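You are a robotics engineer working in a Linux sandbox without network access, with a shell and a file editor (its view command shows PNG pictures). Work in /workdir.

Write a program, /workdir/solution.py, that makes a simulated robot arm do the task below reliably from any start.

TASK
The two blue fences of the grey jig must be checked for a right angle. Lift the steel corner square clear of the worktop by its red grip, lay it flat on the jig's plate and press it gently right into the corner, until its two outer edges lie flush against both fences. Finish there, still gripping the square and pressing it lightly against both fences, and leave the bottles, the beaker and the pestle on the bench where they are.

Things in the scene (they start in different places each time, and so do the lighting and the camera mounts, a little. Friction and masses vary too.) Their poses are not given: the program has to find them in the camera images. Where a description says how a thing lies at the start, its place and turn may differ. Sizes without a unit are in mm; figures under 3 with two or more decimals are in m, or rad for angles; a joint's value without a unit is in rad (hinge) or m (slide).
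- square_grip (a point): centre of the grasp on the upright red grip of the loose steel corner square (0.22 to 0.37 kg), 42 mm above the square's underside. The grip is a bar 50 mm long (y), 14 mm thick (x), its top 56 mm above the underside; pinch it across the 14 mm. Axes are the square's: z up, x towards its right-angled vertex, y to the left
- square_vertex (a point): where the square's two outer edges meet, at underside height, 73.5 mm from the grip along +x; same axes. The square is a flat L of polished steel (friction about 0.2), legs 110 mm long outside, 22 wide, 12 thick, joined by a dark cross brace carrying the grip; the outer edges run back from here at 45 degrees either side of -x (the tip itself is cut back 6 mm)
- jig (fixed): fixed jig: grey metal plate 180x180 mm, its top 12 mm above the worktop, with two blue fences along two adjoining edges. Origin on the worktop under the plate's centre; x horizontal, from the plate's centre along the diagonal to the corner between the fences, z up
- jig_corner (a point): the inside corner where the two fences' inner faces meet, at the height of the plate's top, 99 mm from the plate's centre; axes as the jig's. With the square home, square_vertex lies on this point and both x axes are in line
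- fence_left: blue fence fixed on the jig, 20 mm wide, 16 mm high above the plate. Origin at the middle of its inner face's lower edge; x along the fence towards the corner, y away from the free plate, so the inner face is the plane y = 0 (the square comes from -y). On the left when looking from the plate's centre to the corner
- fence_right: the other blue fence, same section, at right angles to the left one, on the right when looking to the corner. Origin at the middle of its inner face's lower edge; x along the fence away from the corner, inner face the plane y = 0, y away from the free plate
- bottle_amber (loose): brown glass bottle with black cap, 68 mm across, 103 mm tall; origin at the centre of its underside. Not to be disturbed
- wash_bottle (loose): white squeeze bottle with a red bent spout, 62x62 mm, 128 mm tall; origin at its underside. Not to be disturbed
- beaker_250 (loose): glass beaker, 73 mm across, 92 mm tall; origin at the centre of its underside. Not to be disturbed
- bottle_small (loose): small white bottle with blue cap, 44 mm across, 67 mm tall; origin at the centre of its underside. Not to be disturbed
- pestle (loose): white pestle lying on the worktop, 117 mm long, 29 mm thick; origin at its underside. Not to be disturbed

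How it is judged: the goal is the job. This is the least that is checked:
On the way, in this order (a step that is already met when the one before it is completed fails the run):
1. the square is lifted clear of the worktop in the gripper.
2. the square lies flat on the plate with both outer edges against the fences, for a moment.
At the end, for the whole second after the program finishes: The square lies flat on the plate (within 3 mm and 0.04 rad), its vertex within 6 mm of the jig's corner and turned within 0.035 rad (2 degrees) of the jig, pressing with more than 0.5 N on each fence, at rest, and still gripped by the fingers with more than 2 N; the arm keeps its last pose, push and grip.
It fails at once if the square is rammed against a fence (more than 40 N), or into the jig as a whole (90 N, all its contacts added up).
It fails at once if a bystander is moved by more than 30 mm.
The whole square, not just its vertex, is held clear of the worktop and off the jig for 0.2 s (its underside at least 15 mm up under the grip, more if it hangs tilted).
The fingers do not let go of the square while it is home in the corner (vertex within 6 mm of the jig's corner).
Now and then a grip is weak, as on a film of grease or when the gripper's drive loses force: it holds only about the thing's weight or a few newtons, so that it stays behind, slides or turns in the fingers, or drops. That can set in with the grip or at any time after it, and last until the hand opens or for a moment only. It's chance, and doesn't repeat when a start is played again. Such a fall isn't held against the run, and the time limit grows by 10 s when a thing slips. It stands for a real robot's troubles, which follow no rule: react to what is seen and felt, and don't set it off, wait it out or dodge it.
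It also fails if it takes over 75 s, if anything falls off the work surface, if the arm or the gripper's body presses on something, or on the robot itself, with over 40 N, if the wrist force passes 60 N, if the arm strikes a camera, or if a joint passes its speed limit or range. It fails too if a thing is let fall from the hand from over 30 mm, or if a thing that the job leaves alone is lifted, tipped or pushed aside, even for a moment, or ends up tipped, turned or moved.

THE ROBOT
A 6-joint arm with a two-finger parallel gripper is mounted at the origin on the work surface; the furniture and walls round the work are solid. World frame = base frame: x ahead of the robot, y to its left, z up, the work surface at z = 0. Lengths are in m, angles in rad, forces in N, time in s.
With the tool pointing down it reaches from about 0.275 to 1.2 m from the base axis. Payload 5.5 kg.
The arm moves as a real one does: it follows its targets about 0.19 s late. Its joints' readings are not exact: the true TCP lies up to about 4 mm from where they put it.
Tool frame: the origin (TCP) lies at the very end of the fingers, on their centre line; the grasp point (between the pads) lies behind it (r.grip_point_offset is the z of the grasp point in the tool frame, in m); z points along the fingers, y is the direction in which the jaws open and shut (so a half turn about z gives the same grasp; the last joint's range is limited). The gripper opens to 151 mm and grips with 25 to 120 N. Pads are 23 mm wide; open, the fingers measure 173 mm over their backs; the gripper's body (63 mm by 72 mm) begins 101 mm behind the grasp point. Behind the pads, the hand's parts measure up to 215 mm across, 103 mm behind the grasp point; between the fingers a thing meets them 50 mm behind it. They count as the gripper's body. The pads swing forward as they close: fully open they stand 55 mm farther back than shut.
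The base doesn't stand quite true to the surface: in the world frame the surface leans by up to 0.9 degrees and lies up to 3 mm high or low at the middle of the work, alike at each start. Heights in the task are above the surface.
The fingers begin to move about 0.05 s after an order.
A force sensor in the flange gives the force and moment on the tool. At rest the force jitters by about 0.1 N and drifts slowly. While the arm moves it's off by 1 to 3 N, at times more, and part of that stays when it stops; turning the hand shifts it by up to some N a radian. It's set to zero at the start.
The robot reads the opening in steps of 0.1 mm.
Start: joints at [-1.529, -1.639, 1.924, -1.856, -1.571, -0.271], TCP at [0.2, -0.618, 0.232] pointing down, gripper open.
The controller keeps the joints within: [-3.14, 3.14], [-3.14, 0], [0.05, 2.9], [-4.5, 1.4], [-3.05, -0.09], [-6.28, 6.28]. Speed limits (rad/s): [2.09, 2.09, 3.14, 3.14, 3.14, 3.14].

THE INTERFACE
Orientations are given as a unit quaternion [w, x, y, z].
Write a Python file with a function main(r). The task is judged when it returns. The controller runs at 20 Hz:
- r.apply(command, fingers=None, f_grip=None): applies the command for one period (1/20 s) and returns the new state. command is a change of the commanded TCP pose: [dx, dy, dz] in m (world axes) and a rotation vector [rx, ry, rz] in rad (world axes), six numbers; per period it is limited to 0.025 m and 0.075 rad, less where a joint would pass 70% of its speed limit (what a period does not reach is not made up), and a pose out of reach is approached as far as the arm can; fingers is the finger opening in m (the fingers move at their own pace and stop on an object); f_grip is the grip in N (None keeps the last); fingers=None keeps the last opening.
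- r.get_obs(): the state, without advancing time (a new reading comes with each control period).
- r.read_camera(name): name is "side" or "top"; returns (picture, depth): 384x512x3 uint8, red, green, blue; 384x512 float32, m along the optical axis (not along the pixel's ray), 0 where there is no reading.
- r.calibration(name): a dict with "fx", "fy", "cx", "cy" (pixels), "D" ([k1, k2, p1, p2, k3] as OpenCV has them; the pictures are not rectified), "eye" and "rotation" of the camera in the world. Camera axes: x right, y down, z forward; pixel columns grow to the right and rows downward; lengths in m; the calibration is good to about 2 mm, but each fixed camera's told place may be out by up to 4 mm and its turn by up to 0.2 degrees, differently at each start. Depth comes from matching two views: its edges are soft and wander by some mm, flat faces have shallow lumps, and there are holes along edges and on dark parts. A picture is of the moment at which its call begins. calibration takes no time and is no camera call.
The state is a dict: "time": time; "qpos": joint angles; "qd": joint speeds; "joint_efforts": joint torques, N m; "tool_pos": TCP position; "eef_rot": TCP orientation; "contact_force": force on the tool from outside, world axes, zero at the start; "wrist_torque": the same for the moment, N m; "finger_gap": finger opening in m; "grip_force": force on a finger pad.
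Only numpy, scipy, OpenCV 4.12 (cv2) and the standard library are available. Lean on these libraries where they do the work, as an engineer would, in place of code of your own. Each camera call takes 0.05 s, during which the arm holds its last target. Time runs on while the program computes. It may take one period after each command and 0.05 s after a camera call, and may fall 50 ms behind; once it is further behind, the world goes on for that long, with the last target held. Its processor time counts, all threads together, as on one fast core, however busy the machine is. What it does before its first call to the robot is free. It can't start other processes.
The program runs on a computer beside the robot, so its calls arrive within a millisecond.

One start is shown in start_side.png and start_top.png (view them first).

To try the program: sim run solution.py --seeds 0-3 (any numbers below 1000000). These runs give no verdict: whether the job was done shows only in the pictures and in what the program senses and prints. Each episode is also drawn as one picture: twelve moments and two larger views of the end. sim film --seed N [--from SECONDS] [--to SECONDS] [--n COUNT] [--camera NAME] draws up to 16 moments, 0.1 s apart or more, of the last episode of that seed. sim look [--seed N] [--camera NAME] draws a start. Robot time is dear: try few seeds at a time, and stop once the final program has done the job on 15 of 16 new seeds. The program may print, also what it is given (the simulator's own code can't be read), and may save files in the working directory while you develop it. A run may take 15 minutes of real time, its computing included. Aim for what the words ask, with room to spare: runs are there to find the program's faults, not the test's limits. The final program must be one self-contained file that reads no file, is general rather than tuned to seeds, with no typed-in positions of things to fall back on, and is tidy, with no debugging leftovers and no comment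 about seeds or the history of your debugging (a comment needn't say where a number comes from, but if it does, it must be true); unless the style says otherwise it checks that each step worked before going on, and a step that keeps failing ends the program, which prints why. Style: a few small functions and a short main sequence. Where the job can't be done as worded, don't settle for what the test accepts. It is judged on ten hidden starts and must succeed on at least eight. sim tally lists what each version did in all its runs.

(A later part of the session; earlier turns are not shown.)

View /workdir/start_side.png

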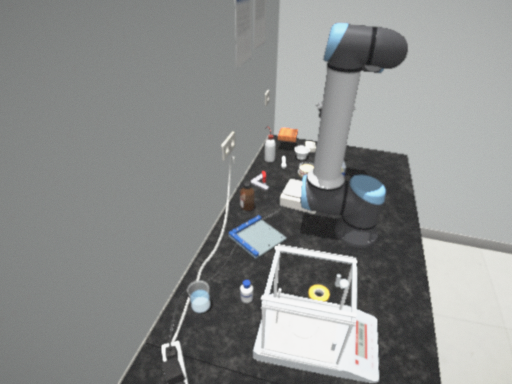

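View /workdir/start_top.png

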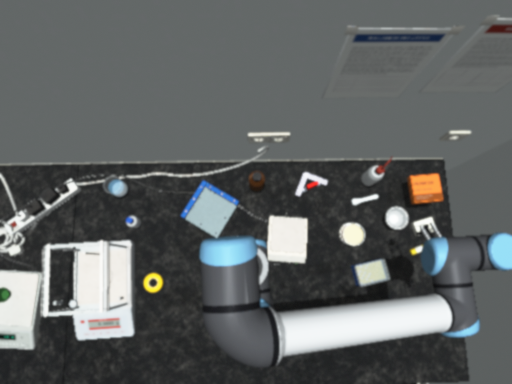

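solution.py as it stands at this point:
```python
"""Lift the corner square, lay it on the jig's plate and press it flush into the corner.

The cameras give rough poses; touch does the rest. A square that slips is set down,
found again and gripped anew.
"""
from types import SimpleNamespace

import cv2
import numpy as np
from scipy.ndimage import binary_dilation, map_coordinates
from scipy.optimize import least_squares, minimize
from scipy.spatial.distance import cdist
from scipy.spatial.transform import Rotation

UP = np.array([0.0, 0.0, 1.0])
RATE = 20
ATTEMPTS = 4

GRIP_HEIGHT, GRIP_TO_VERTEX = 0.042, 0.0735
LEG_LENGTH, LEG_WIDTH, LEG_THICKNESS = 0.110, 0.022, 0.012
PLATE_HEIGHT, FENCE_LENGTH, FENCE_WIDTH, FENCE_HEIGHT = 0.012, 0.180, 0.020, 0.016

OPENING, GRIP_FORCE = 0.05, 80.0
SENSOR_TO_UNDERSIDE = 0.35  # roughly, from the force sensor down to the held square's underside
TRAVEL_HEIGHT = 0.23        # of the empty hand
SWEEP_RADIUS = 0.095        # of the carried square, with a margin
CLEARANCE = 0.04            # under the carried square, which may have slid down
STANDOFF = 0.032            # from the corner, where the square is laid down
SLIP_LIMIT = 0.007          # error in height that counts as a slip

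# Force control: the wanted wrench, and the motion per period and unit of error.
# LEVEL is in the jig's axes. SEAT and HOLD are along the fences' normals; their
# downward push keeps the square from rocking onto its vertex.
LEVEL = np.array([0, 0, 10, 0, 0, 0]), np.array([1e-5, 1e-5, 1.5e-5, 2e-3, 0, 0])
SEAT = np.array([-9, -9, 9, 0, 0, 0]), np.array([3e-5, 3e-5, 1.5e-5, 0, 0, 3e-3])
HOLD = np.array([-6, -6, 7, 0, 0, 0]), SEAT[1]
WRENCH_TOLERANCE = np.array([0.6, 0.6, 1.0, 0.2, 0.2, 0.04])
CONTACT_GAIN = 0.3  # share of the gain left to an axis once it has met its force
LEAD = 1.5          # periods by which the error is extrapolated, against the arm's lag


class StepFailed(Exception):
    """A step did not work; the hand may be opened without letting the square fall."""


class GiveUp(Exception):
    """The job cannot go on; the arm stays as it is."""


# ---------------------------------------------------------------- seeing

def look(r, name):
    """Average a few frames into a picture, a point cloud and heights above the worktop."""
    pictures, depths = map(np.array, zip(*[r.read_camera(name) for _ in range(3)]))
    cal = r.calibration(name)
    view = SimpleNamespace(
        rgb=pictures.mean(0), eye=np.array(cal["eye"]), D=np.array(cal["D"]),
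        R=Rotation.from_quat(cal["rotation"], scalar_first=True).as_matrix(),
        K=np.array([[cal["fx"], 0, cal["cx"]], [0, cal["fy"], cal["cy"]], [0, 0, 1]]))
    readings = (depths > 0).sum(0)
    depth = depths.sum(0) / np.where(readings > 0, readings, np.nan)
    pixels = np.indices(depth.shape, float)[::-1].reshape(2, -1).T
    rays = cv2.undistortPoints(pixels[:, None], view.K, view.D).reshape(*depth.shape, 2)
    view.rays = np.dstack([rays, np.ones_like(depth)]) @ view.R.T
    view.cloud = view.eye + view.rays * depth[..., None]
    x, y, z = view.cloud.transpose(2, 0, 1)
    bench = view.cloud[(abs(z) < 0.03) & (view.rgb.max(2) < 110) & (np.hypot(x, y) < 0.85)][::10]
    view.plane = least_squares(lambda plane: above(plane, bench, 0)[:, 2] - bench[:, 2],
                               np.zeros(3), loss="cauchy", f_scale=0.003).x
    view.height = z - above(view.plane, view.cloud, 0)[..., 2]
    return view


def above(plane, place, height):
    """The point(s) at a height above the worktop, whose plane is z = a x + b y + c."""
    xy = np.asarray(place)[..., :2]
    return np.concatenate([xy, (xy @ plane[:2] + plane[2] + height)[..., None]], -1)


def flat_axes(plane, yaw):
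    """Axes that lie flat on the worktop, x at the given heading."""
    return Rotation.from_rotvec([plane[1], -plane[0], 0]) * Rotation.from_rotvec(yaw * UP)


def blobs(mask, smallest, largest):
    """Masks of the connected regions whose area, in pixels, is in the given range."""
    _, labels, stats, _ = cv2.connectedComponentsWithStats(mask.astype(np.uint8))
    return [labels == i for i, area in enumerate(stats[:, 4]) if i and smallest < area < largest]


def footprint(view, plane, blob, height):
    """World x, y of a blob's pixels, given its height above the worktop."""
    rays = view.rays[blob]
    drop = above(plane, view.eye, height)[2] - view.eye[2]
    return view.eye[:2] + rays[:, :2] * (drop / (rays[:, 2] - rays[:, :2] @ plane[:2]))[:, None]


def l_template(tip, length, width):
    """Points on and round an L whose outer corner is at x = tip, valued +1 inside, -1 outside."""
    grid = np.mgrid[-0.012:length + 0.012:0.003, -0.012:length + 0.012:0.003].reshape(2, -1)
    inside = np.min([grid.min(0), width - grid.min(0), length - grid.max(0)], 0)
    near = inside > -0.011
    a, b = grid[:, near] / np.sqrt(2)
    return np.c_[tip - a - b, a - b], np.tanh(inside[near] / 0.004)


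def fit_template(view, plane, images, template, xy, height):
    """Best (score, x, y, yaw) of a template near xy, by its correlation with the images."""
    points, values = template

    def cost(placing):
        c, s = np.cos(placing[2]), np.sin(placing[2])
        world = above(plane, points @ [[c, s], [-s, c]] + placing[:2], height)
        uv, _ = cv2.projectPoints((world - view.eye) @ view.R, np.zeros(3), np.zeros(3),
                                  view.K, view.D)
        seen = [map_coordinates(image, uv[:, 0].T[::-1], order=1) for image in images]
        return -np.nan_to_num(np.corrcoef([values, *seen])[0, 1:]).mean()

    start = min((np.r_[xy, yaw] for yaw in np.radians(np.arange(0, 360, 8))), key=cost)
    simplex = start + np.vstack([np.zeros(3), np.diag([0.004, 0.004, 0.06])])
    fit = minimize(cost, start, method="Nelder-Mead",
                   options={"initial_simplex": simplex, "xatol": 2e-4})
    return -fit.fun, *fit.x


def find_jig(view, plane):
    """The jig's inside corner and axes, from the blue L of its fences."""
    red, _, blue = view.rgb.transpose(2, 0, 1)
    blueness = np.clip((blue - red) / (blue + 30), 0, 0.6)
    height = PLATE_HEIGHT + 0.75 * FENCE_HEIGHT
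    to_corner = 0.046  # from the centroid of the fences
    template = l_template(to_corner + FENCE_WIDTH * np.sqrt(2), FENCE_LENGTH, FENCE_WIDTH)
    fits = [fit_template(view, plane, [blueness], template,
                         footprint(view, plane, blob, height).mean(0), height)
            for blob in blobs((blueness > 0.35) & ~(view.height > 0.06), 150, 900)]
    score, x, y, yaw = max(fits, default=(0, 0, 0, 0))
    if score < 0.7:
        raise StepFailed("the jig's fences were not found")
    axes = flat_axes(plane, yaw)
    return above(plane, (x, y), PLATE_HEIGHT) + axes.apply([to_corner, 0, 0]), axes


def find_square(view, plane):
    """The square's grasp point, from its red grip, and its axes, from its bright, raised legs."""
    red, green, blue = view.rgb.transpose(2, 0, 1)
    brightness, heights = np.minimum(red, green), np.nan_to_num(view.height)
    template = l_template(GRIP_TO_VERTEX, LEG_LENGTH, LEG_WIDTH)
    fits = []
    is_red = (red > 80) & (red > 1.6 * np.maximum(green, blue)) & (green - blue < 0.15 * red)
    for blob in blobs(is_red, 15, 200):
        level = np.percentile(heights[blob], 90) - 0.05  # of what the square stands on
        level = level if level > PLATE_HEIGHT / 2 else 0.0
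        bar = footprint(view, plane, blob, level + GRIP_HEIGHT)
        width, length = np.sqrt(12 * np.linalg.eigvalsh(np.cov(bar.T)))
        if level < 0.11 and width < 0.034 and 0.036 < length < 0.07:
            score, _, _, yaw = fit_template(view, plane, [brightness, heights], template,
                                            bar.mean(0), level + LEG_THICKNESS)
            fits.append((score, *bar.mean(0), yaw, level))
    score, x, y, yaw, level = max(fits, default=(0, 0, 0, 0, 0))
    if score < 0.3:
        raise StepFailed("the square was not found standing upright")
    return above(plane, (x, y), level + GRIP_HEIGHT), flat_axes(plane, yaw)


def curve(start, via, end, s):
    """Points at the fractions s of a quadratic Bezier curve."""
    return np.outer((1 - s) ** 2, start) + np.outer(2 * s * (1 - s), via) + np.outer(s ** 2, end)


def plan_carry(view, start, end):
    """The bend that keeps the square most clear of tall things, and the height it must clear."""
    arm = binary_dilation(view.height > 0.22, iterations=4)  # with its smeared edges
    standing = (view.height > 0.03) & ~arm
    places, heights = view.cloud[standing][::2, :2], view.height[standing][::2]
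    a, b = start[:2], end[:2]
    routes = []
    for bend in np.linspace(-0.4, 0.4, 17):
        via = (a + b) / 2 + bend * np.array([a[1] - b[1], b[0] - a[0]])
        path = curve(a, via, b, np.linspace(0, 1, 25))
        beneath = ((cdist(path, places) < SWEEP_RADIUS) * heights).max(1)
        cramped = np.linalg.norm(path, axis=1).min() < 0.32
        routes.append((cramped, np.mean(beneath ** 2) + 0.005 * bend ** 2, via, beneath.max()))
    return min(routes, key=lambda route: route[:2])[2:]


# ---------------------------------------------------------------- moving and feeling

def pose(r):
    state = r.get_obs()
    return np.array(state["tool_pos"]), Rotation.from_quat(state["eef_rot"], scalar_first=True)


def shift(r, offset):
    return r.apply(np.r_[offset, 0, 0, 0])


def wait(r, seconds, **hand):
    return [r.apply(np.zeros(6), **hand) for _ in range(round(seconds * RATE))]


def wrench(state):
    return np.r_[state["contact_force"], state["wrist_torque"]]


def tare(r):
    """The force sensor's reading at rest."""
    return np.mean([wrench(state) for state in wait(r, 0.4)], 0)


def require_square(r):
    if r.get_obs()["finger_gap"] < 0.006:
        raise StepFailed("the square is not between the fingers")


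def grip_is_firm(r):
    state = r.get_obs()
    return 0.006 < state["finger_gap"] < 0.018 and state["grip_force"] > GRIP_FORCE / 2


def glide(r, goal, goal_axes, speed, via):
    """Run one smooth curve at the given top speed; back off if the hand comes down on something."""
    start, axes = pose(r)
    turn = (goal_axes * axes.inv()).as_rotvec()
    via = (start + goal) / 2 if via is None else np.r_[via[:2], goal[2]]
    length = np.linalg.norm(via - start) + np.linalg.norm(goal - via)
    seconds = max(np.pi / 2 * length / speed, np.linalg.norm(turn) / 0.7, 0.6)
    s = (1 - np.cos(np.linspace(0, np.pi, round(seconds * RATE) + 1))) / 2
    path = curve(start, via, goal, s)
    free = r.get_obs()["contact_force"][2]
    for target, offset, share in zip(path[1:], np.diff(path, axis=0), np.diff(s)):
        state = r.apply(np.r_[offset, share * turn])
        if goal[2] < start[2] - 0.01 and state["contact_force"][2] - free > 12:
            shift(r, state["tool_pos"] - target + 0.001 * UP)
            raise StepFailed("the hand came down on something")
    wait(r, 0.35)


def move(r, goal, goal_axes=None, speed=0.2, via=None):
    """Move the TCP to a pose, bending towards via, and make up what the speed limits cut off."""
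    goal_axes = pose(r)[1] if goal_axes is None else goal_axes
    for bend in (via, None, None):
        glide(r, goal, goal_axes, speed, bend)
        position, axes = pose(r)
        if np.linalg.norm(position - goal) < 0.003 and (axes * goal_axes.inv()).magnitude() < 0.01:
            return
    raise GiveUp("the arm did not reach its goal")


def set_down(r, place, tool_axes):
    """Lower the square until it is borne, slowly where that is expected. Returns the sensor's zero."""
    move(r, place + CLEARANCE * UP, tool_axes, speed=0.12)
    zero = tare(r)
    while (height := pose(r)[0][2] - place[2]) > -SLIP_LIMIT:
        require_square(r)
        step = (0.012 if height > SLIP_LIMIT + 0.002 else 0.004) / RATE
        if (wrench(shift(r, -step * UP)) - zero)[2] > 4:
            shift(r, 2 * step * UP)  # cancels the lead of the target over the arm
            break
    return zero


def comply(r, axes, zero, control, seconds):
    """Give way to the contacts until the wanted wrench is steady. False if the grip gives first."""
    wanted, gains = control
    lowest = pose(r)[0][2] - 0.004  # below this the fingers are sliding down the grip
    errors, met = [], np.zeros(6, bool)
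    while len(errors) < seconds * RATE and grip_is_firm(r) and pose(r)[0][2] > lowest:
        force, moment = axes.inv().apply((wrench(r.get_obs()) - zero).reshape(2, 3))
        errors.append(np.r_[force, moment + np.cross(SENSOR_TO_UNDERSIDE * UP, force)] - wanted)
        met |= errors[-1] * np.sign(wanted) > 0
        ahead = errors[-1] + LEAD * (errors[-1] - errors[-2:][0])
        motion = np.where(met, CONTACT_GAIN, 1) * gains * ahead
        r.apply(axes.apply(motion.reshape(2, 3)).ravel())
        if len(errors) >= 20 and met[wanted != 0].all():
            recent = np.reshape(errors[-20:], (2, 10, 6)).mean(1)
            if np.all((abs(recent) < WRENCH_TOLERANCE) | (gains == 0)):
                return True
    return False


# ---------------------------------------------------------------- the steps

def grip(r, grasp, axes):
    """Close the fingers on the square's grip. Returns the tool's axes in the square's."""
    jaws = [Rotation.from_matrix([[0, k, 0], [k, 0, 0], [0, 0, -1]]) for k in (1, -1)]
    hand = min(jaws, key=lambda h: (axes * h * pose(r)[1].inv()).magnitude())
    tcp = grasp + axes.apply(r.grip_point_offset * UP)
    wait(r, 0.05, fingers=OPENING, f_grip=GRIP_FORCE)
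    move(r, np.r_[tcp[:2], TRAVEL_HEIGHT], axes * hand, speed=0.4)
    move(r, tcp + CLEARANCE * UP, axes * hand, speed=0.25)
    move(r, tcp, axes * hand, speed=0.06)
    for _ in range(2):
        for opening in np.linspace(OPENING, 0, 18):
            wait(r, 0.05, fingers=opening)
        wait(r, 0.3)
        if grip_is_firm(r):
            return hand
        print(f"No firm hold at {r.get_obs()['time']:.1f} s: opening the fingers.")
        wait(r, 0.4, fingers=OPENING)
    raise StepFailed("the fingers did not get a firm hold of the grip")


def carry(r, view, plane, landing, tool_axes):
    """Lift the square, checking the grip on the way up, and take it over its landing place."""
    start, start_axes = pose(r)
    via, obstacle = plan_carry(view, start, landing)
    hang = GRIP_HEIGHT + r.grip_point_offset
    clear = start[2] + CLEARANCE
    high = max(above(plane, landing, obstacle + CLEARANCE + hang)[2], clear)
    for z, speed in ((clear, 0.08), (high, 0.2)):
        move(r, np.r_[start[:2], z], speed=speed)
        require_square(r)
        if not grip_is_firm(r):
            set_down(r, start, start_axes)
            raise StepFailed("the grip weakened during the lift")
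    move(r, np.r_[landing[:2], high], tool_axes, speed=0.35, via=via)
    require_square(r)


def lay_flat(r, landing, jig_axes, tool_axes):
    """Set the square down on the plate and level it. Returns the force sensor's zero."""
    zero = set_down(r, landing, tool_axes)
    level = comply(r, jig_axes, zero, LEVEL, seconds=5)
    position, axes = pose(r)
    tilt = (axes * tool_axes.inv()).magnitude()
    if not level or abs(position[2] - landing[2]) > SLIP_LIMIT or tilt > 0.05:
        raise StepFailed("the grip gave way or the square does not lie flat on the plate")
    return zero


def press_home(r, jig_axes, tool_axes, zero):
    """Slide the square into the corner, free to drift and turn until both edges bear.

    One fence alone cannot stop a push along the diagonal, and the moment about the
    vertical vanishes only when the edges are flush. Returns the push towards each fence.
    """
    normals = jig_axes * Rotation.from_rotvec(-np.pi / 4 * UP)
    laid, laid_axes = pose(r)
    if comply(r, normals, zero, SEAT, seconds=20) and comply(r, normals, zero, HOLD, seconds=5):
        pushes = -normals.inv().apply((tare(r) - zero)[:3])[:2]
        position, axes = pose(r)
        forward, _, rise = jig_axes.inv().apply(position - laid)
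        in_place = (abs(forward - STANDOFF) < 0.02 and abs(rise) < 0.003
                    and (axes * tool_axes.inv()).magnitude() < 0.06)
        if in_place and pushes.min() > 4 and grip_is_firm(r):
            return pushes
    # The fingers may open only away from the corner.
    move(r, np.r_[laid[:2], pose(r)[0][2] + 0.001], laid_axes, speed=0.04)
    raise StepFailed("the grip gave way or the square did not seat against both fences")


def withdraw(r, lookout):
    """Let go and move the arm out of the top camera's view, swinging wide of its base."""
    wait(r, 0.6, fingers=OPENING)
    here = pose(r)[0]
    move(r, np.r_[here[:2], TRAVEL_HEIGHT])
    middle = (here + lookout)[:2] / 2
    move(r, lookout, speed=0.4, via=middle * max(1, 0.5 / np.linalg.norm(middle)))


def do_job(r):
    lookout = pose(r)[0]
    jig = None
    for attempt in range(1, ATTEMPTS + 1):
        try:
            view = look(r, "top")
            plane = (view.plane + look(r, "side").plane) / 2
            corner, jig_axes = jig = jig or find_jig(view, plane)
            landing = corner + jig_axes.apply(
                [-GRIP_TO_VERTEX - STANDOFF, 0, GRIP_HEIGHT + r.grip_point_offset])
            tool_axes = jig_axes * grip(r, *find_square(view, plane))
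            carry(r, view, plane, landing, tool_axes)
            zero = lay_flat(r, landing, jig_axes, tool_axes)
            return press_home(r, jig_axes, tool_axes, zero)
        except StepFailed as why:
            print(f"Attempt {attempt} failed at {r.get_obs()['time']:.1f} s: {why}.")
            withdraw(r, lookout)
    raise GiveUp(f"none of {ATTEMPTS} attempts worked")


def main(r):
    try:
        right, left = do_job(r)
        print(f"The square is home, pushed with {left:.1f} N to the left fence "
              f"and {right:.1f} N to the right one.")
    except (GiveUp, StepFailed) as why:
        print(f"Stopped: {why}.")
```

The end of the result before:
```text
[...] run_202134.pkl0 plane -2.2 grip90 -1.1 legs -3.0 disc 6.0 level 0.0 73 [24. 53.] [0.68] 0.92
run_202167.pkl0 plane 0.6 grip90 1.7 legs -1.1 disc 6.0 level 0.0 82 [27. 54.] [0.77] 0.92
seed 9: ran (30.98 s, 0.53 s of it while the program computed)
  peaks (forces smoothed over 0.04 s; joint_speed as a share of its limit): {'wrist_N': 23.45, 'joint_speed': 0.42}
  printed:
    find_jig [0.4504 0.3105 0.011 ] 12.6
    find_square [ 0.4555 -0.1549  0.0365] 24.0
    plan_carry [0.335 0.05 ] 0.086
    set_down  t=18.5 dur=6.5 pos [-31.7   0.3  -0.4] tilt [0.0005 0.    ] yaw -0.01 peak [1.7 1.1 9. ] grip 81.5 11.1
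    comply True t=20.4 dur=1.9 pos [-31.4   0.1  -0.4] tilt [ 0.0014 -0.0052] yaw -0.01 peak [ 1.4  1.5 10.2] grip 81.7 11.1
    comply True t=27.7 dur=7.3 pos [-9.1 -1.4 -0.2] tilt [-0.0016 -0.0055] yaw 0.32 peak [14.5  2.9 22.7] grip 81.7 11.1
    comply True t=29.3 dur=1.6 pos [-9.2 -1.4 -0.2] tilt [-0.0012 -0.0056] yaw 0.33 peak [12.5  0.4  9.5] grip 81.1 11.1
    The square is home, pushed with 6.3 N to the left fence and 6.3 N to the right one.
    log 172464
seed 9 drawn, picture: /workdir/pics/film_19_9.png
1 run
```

```bash
cd /workdir; sed -i 's/level < 0.11 and width < 0.034/level < 0.1 and width < 0.038/' solution.py; sed -i 's/-.0735-.008/-.0735-.012/' dev/injB.py; cat solution.py dev/wrap.py dev/injB.py > dev/tB.py; sim run dev/tB.py --seeds 9; cat solution.py; awk 'length>100' solution.py
```

```text
seed 9: ran (64.11 s, 0.71 s of it while the program computed)
  peaks (forces smoothed over 0.04 s; joint_speed as a share of its limit): {'wrist_N': 27.05, 'joint_speed': 0.62}
  printed:
    find_jig [0.4504 0.3105 0.0109] 12.6
    find_square [ 0.4555 -0.1549  0.0365] 24.0
    plan_carry [0.335 0.05 ] 0.086
    set_down  t=18.4 dur=6.5 pos [-31.7   0.3  -0.4] tilt [0.0006 0.    ] yaw -0.01 peak [2.  1.7 9.4] grip 81.6 11.1
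    comply True t=20.3 dur=1.9 pos [-31.4   0.1  -0.4] tilt [ 0.0015 -0.0081] yaw -0.01 peak [ 1.8  1.4 10.1] grip 81.7 11.1
    inject 26.075
    comply False t=26.1 dur=5.8 pos [-10.5  -0.2  -0.2] tilt [-0.0008 -0.0086] yaw 0.29 peak [16.3  2.9 25.5] grip 81.8 11.1
    Attempt 1 failed at 27.3 s: the grip gave way or the square did not seat against both fences.
    opens at -0.03072665173221399
    find_square [0.3539 0.2887 0.0591] 12.1
    plan_carry [0.351 0.288] 0.07
    set_down  t=50.2 dur=4.7 pos [-31.8   0.1   5.9] tilt [0.0006 0.    ] yaw 0.0 peak [2.  1.6 9.5] grip 82.2 10.2
    comply True t=53.2 dur=3.0 pos [-31.6   0.    5.9] tilt [ 0.0017 -0.001 ] yaw 0.0 peak [ 2.7  0.7 10.1] grip 82.3 10.2
    comply True t=60.9 dur=7.7 pos [-9.1 -1.2  6. ] tilt [-0.0016 -0.0009] yaw 0.36 peak [14.3  2.6 23. ] grip 82.4 10.2
    comply True t=62.4 dur=1.6 pos [-9.2 -1.1  6. ] tilt [-0.0013 -0.0009] yaw 0.35 peak [12.4  0.4  9.6] grip 81.9 10.2
    The square is home, pushed with 6.3 N to the left fence and 6.2 N to the right one.
    log 172464
seed 9 drawn, picture: /workdir/pics/film_20_9.png
1 run
"""Lift the corner square, lay it on the jig's plate and press it flush into the corner.

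The cameras give rough poses; touch does the rest. A square that slips is set down,
found again and gripped anew.
"""
from types import SimpleNamespace

import cv2
import numpy as np
from scipy.ndimage import binary_dilation, map_coordinates
from scipy.optimize import least_squares, minimize
from scipy.spatial.distance import cdist
from scipy.spatial.transform import Rotation

UP = np.array([0.0, 0.0, 1.0])
RATE = 20
ATTEMPTS = 4

GRIP_HEIGHT, GRIP_TO_VERTEX = 0.042, 0.0735
LEG_LENGTH, LEG_WIDTH, LEG_THICKNESS = 0.110, 0.022, 0.012
PLATE_HEIGHT, FENCE_LENGTH, FENCE_WIDTH, FENCE_HEIGHT = 0.012, 0.180, 0.020, 0.016

OPENING, GRIP_FORCE = 0.05, 80.0
SENSOR_TO_UNDERSIDE = 0.35  # roughly, from the force sensor down to the held square's underside
TRAVEL_HEIGHT = 0.23        # of the empty hand
SWEEP_RADIUS = 0.095        # of the carried square, with a margin
CLEARANCE = 0.04            # under the carried square, which may have slid down
STANDOFF = 0.032            # from the corner, where the square is laid down
SLIP_LIMIT = 0.007          # error in height that counts as a slip

# Force control: the wanted wrench, and the motion per period and unit of error.
# LEVEL is in the jig's axes. SEAT and HOLD are along the fences' normals; their
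# downward push keeps the square from rocking onto its vertex.
LEVEL = np.array([0, 0, 10, 0, 0, 0]), np.array([1e-5, 1e-5, 1.5e-5, 2e-3, 0, 0])
SEAT = np.array([-9, -9, 9, 0, 0, 0]), np.array([3e-5, 3e-5, 1.5e-5, 0, 0, 3e-3])
HOLD = np.array([-6, -6, 7, 0, 0, 0]), SEAT[1]
WRENCH_TOLERANCE = np.array([0.6, 0.6, 1.0, 0.2, 0.2, 0.04])
CONTACT_GAIN = 0.3  # share of the gain left to an axis once it has met its force
LEAD = 1.5          # periods by which the error is extrapolated, against the arm's lag


class StepFailed(Exception):
    """A step did not work; the hand may be opened without letting the square fall."""


class GiveUp(Exception):
    """The job cannot go on; the arm stays as it is."""


# ---------------------------------------------------------------- seeing

def look(r, name):
    """Average a few frames into a picture, a point cloud and heights above the worktop."""
    pictures, depths = map(np.array, zip(*[r.read_camera(name) for _ in range(3)]))
    cal = r.calibration(name)
    view = SimpleNamespace(
        rgb=pictures.mean(0), eye=np.array(cal["eye"]), D=np.array(cal["D"]),
        R=Rotation.from_quat(cal["rotation"], scalar_first=True).as_matrix(),
        K=np.array([[cal["fx"], 0, cal["cx"]], [0, cal["fy"], cal["cy"]], [0, 0, 1]]))
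    readings = (depths > 0).sum(0)
    depth = depths.sum(0) / np.where(readings > 0, readings, np.nan)
    pixels = np.indices(depth.shape, float)[::-1].reshape(2, -1).T
    rays = cv2.undistortPoints(pixels[:, None], view.K, view.D).reshape(*depth.shape, 2)
    view.rays = np.dstack([rays, np.ones_like(depth)]) @ view.R.T
    view.cloud = view.eye + view.rays * depth[..., None]
    x, y, z = view.cloud.transpose(2, 0, 1)
    bench = view.cloud[(abs(z) < 0.03) & (view.rgb.max(2) < 110) & (np.hypot(x, y) < 0.85)][::10]
    view.plane = least_squares(lambda plane: above(plane, bench, 0)[:, 2] - bench[:, 2],
                               np.zeros(3), loss="cauchy", f_scale=0.003).x
    view.height = z - above(view.plane, view.cloud, 0)[..., 2]
    return view


def above(plane, place, height):
    """The point(s) at a height above the worktop, whose plane is z = a x + b y + c."""
    xy = np.asarray(place)[..., :2]
    return np.concatenate([xy, (xy @ plane[:2] + plane[2] + height)[..., None]], -1)


def flat_axes(plane, yaw):
    """Axes that lie flat on the worktop, x at the given heading."""
    return Rotation.from_rotvec([plane[1], -plane[0], 0]) * Rotation.from_rotvec(yaw * UP)


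def blobs(mask, smallest, largest):
    """Masks of the connected regions whose area, in pixels, is in the given range."""
    _, labels, stats, _ = cv2.connectedComponentsWithStats(mask.astype(np.uint8))
    return [labels == i for i, area in enumerate(stats[:, 4]) if i and smallest < area < largest]


def footprint(view, plane, blob, height):
    """World x, y of a blob's pixels, given its height above the worktop."""
    rays = view.rays[blob]
    drop = above(plane, view.eye, height)[2] - view.eye[2]
    return view.eye[:2] + rays[:, :2] * (drop / (rays[:, 2] - rays[:, :2] @ plane[:2]))[:, None]


def l_template(tip, length, width):
    """Points on and round an L whose outer corner is at x = tip, valued +1 inside, -1 outside."""
    grid = np.mgrid[-0.012:length + 0.012:0.003, -0.012:length + 0.012:0.003].reshape(2, -1)
    inside = np.min([grid.min(0), width - grid.min(0), length - grid.max(0)], 0)
    near = inside > -0.011
    a, b = grid[:, near] / np.sqrt(2)
    return np.c_[tip - a - b, a - b], np.tanh(inside[near] / 0.004)


def fit_template(view, plane, images, template, xy, height):
    """Best (score, x, y, yaw) of a template near xy, by its correlation with the images."""
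    points, values = template

    def cost(placing):
        c, s = np.cos(placing[2]), np.sin(placing[2])
        world = above(plane, points @ [[c, s], [-s, c]] + placing[:2], height)
        uv, _ = cv2.projectPoints((world - view.eye) @ view.R, np.zeros(3), np.zeros(3),
                                  view.K, view.D)
        seen = [map_coordinates(image, uv[:, 0].T[::-1], order=1) for image in images]
        return -np.nan_to_num(np.corrcoef([values, *seen])[0, 1:]).mean()

    start = min((np.r_[xy, yaw] for yaw in np.radians(np.arange(0, 360, 8))), key=cost)
    simplex = start + np.vstack([np.zeros(3), np.diag([0.004, 0.004, 0.06])])
    fit = minimize(cost, start, method="Nelder-Mead",
                   options={"initial_simplex": simplex, "xatol": 2e-4})
    return -fit.fun, *fit.x


def find_jig(view, plane):
    """The jig's inside corner and axes, from the blue L of its fences."""
    red, _, blue = view.rgb.transpose(2, 0, 1)
    blueness = np.clip((blue - red) / (blue + 30), 0, 0.6)
    height = PLATE_HEIGHT + 0.75 * FENCE_HEIGHT
    to_corner = 0.046  # from the centroid of the fences
    template = l_template(to_corner + FENCE_WIDTH * np.sqrt(2), FENCE_LENGTH, FENCE_WIDTH)
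    fits = [fit_template(view, plane, [blueness], template,
                         footprint(view, plane, blob, height).mean(0), height)
            for blob in blobs((blueness > 0.35) & ~(view.height > 0.06), 150, 900)]
    score, x, y, yaw = max(fits, default=(0, 0, 0, 0))
    if score < 0.7:
        raise StepFailed("the jig's fences were not found")
    axes = flat_axes(plane, yaw)
    return above(plane, (x, y), PLATE_HEIGHT) + axes.apply([to_corner, 0, 0]), axes


def find_square(view, plane):
    """The square's grasp point, from its red grip, and its axes, from its bright, raised legs."""
    red, green, blue = view.rgb.transpose(2, 0, 1)
    brightness, heights = np.minimum(red, green), np.nan_to_num(view.height)
    template = l_template(GRIP_TO_VERTEX, LEG_LENGTH, LEG_WIDTH)
    fits = []
    is_red = (red > 80) & (red > 1.6 * np.maximum(green, blue)) & (green - blue < 0.15 * red)
    for blob in blobs(is_red, 15, 200):
        level = np.percentile(heights[blob], 90) - 0.05  # of what the square stands on
        level = level if level > PLATE_HEIGHT / 2 else 0.0
        bar = footprint(view, plane, blob, level + GRIP_HEIGHT)
        width, length = np.sqrt(12 * np.linalg.eigvalsh(np.cov(bar.T)))
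        if level < 0.1 and width < 0.038 and 0.036 < length < 0.07:
            score, _, _, yaw = fit_template(view, plane, [brightness, heights], template,
                                            bar.mean(0), level + LEG_THICKNESS)
            fits.append((score, *bar.mean(0), yaw, level))
    score, x, y, yaw, level = max(fits, default=(0, 0, 0, 0, 0))
    if score < 0.3:
        raise StepFailed("the square was not found standing upright")
    return above(plane, (x, y), level + GRIP_HEIGHT), flat_axes(plane, yaw)


def curve(start, via, end, s):
    """Points at the fractions s of a quadratic Bezier curve."""
    return np.outer((1 - s) ** 2, start) + np.outer(2 * s * (1 - s), via) + np.outer(s ** 2, end)


def plan_carry(view, start, end):
    """The bend that keeps the square most clear of tall things, and the height it must clear."""
    arm = binary_dilation(view.height > 0.22, iterations=4)  # with its smeared edges
    standing = (view.height > 0.03) & ~arm
    places, heights = view.cloud[standing][::2, :2], view.height[standing][::2]
    a, b = start[:2], end[:2]
    routes = []
    for bend in np.linspace(-0.4, 0.4, 17):
        via = (a + b) / 2 + bend * np.array([a[1] - b[1], b[0] - a[0]])
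        path = curve(a, via, b, np.linspace(0, 1, 25))
        beneath = ((cdist(path, places) < SWEEP_RADIUS) * heights).max(1)
        cramped = np.linalg.norm(path, axis=1).min() < 0.32
        routes.append((cramped, np.mean(beneath ** 2) + 0.005 * bend ** 2, via, beneath.max()))
    return min(routes, key=lambda route: route[:2])[2:]


# ---------------------------------------------------------------- moving and feeling

def pose(r):
    state = r.get_obs()
    return np.array(state["tool_pos"]), Rotation.from_quat(state["eef_rot"], scalar_first=True)


def shift(r, offset):
    return r.apply(np.r_[offset, 0, 0, 0])


def wait(r, seconds, **hand):
    return [r.apply(np.zeros(6), **hand) for _ in range(round(seconds * RATE))]


def wrench(state):
    return np.r_[state["contact_force"], state["wrist_torque"]]


def tare(r):
    """The force sensor's reading at rest."""
    return np.mean([wrench(state) for state in wait(r, 0.4)], 0)


def require_square(r):
    if r.get_obs()["finger_gap"] < 0.006:
        raise StepFailed("the square is not between the fingers")


def grip_is_firm(r):
    state = r.get_obs()
    return 0.006 < state["finger_gap"] < 0.018 and state["grip_force"] > GRIP_FORCE / 2


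def glide(r, goal, goal_axes, speed, via):
    """Run one smooth curve at the given top speed; back off if the hand comes down on something."""
    start, axes = pose(r)
    turn = (goal_axes * axes.inv()).as_rotvec()
    via = (start + goal) / 2 if via is None else np.r_[via[:2], goal[2]]
    length = np.linalg.norm(via - start) + np.linalg.norm(goal - via)
    seconds = max(np.pi / 2 * length / speed, np.linalg.norm(turn) / 0.7, 0.6)
    s = (1 - np.cos(np.linspace(0, np.pi, round(seconds * RATE) + 1))) / 2
    path = curve(start, via, goal, s)
    free = r.get_obs()["contact_force"][2]
    for target, offset, share in zip(path[1:], np.diff(path, axis=0), np.diff(s)):
        state = r.apply(np.r_[offset, share * turn])
        if goal[2] < start[2] - 0.01 and state["contact_force"][2] - free > 12:
            shift(r, state["tool_pos"] - target + 0.001 * UP)
            raise StepFailed("the hand came down on something")
    wait(r, 0.35)


def move(r, goal, goal_axes=None, speed=0.2, via=None):
    """Move the TCP to a pose, bending towards via, and make up what the speed limits cut off."""
    goal_axes = pose(r)[1] if goal_axes is None else goal_axes
    for bend in (via, None, None):
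        glide(r, goal, goal_axes, speed, bend)
        position, axes = pose(r)
        if np.linalg.norm(position - goal) < 0.003 and (axes * goal_axes.inv()).magnitude() < 0.01:
            return
    raise GiveUp("the arm did not reach its goal")


def set_down(r, place, tool_axes):
    """Lower the square until it is borne, slowly where that is expected. Returns the sensor's zero."""
    move(r, place + CLEARANCE * UP, tool_axes, speed=0.12)
    zero = tare(r)
    while (height := pose(r)[0][2] - place[2]) > -SLIP_LIMIT:
        require_square(r)
        step = (0.012 if height > SLIP_LIMIT + 0.002 else 0.004) / RATE
        if (wrench(shift(r, -step * UP)) - zero)[2] > 4:
            shift(r, 2 * step * UP)  # cancels the lead of the target over the arm
            break
    return zero


def comply(r, axes, zero, control, seconds):
    """Give way to the contacts until the wanted wrench is steady. False if the grip gives first."""
    wanted, gains = control
    lowest = pose(r)[0][2] - 0.004  # below this the fingers are sliding down the grip
    errors, met = [], np.zeros(6, bool)
    while len(errors) < seconds * RATE and grip_is_firm(r) and pose(r)[0][2] > lowest:
        force, moment = axes.inv().apply((wrench(r.get_obs()) - zero).reshape(2, 3))
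        errors.append(np.r_[force, moment + np.cross(SENSOR_TO_UNDERSIDE * UP, force)] - wanted)
        met |= errors[-1] * np.sign(wanted) > 0
        ahead = errors[-1] + LEAD * (errors[-1] - errors[-2:][0])
        motion = np.where(met, CONTACT_GAIN, 1) * gains * ahead
        r.apply(axes.apply(motion.reshape(2, 3)).ravel())
        if len(errors) >= 20 and met[wanted != 0].all():
            recent = np.reshape(errors[-20:], (2, 10, 6)).mean(1)
            if np.all((abs(recent) < WRENCH_TOLERANCE) | (gains == 0)):
                return True
    return False


# ---------------------------------------------------------------- the steps

def grip(r, grasp, axes):
    """Close the fingers on the square's grip. Returns the tool's axes in the square's."""
    jaws = [Rotation.from_matrix([[0, k, 0], [k, 0, 0], [0, 0, -1]]) for k in (1, -1)]
    hand = min(jaws, key=lambda h: (axes * h * pose(r)[1].inv()).magnitude())
    tcp = grasp + axes.apply(r.grip_point_offset * UP)
    wait(r, 0.05, fingers=OPENING, f_grip=GRIP_FORCE)
    move(r, np.r_[tcp[:2], TRAVEL_HEIGHT], axes * hand, speed=0.4)
    move(r, tcp + CLEARANCE * UP, axes * hand, speed=0.25)
    move(r, tcp, axes * hand, speed=0.06)
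    for _ in range(2):
        for opening in np.linspace(OPENING, 0, 18):
            wait(r, 0.05, fingers=opening)
        wait(r, 0.3)
        if grip_is_firm(r):
            return hand
        print(f"No firm hold at {r.get_obs()['time']:.1f} s: opening the fingers.")
        wait(r, 0.4, fingers=OPENING)
    raise StepFailed("the fingers did not get a firm hold of the grip")


def carry(r, view, plane, landing, tool_axes):
    """Lift the square, checking the grip on the way up, and take it over its landing place."""
    start, start_axes = pose(r)
    via, obstacle = plan_carry(view, start, landing)
    hang = GRIP_HEIGHT + r.grip_point_offset
    clear = start[2] + CLEARANCE
    high = max(above(plane, landing, obstacle + CLEARANCE + hang)[2], clear)
    for z, speed in ((clear, 0.08), (high, 0.2)):
        move(r, np.r_[start[:2], z], speed=speed)
        require_square(r)
        if not grip_is_firm(r):
            set_down(r, start, start_axes)
            raise StepFailed("the grip weakened during the lift")
    move(r, np.r_[landing[:2], high], tool_axes, speed=0.35, via=via)
    require_square(r)


def lay_flat(r, landing, jig_axes, tool_axes):
    """Set the square down on the plate and level it. Returns the force sensor's zero."""
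    zero = set_down(r, landing, tool_axes)
    level = comply(r, jig_axes, zero, LEVEL, seconds=5)
    position, axes = pose(r)
    tilt = (axes * tool_axes.inv()).magnitude()
    if not level or abs(position[2] - landing[2]) > SLIP_LIMIT or tilt > 0.05:
        raise StepFailed("the grip gave way or the square does not lie flat on the plate")
    return zero


def press_home(r, jig_axes, tool_axes, zero):
    """Slide the square into the corner, free to drift and turn until both edges bear.

    One fence alone cannot stop a push along the diagonal, and the moment about the
    vertical vanishes only when the edges are flush. Returns the push towards each fence.
    """
    normals = jig_axes * Rotation.from_rotvec(-np.pi / 4 * UP)
    laid, laid_axes = pose(r)
    if comply(r, normals, zero, SEAT, seconds=20) and comply(r, normals, zero, HOLD, seconds=5):
        pushes = -normals.inv().apply((tare(r) - zero)[:3])[:2]
        position, axes = pose(r)
        forward, _, rise = jig_axes.inv().apply(position - laid)
        in_place = (abs(forward - STANDOFF) < 0.02 and abs(rise) < 0.003
                    and (axes * tool_axes.inv()).magnitude() < 0.06)
        if in_place and pushes.min() > 4 and grip_is_firm(r):
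            return pushes
    # The fingers may open only away from the corner.
    move(r, np.r_[laid[:2], pose(r)[0][2] + 0.001], laid_axes, speed=0.04)
    raise StepFailed("the grip gave way or the square did not seat against both fences")


def withdraw(r, lookout):
    """Let go and move the arm out of the top camera's view, swinging wide of its base."""
    wait(r, 0.6, fingers=OPENING)
    here = pose(r)[0]
    move(r, np.r_[here[:2], TRAVEL_HEIGHT])
    middle = (here + lookout)[:2] / 2
    move(r, lookout, speed=0.4, via=middle * max(1, 0.5 / np.linalg.norm(middle)))


def do_job(r):
    lookout = pose(r)[0]
    jig = None
    for attempt in range(1, ATTEMPTS + 1):
        try:
            view = look(r, "top")
            plane = (view.plane + look(r, "side").plane) / 2
            corner, jig_axes = jig = jig or find_jig(view, plane)
            landing = corner + jig_axes.apply(
                [-GRIP_TO_VERTEX - STANDOFF, 0, GRIP_HEIGHT + r.grip_point_offset])
            tool_axes = jig_axes * grip(r, *find_square(view, plane))
            carry(r, view, plane, landing, tool_axes)
            zero = lay_flat(r, landing, jig_axes, tool_axes)
            return press_home(r, jig_axes, tool_axes, zero)
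        except StepFailed as why:
            print(f"Attempt {attempt} failed at {r.get_obs()['time']:.1f} s: {why}.")
            withdraw(r, lookout)
    raise GiveUp(f"none of {ATTEMPTS} attempts worked")


def main(r):
    try:
        right, left = do_job(r)
        print(f"The square is home, pushed with {left:.1f} N to the left fence "
              f"and {right:.1f} N to the right one.")
    except (GiveUp, StepFailed) as why:
        print(f"Stopped: {why}.")
    """Lower the square until it is borne, slowly where that is expected. Returns the sensor's zero."""
```

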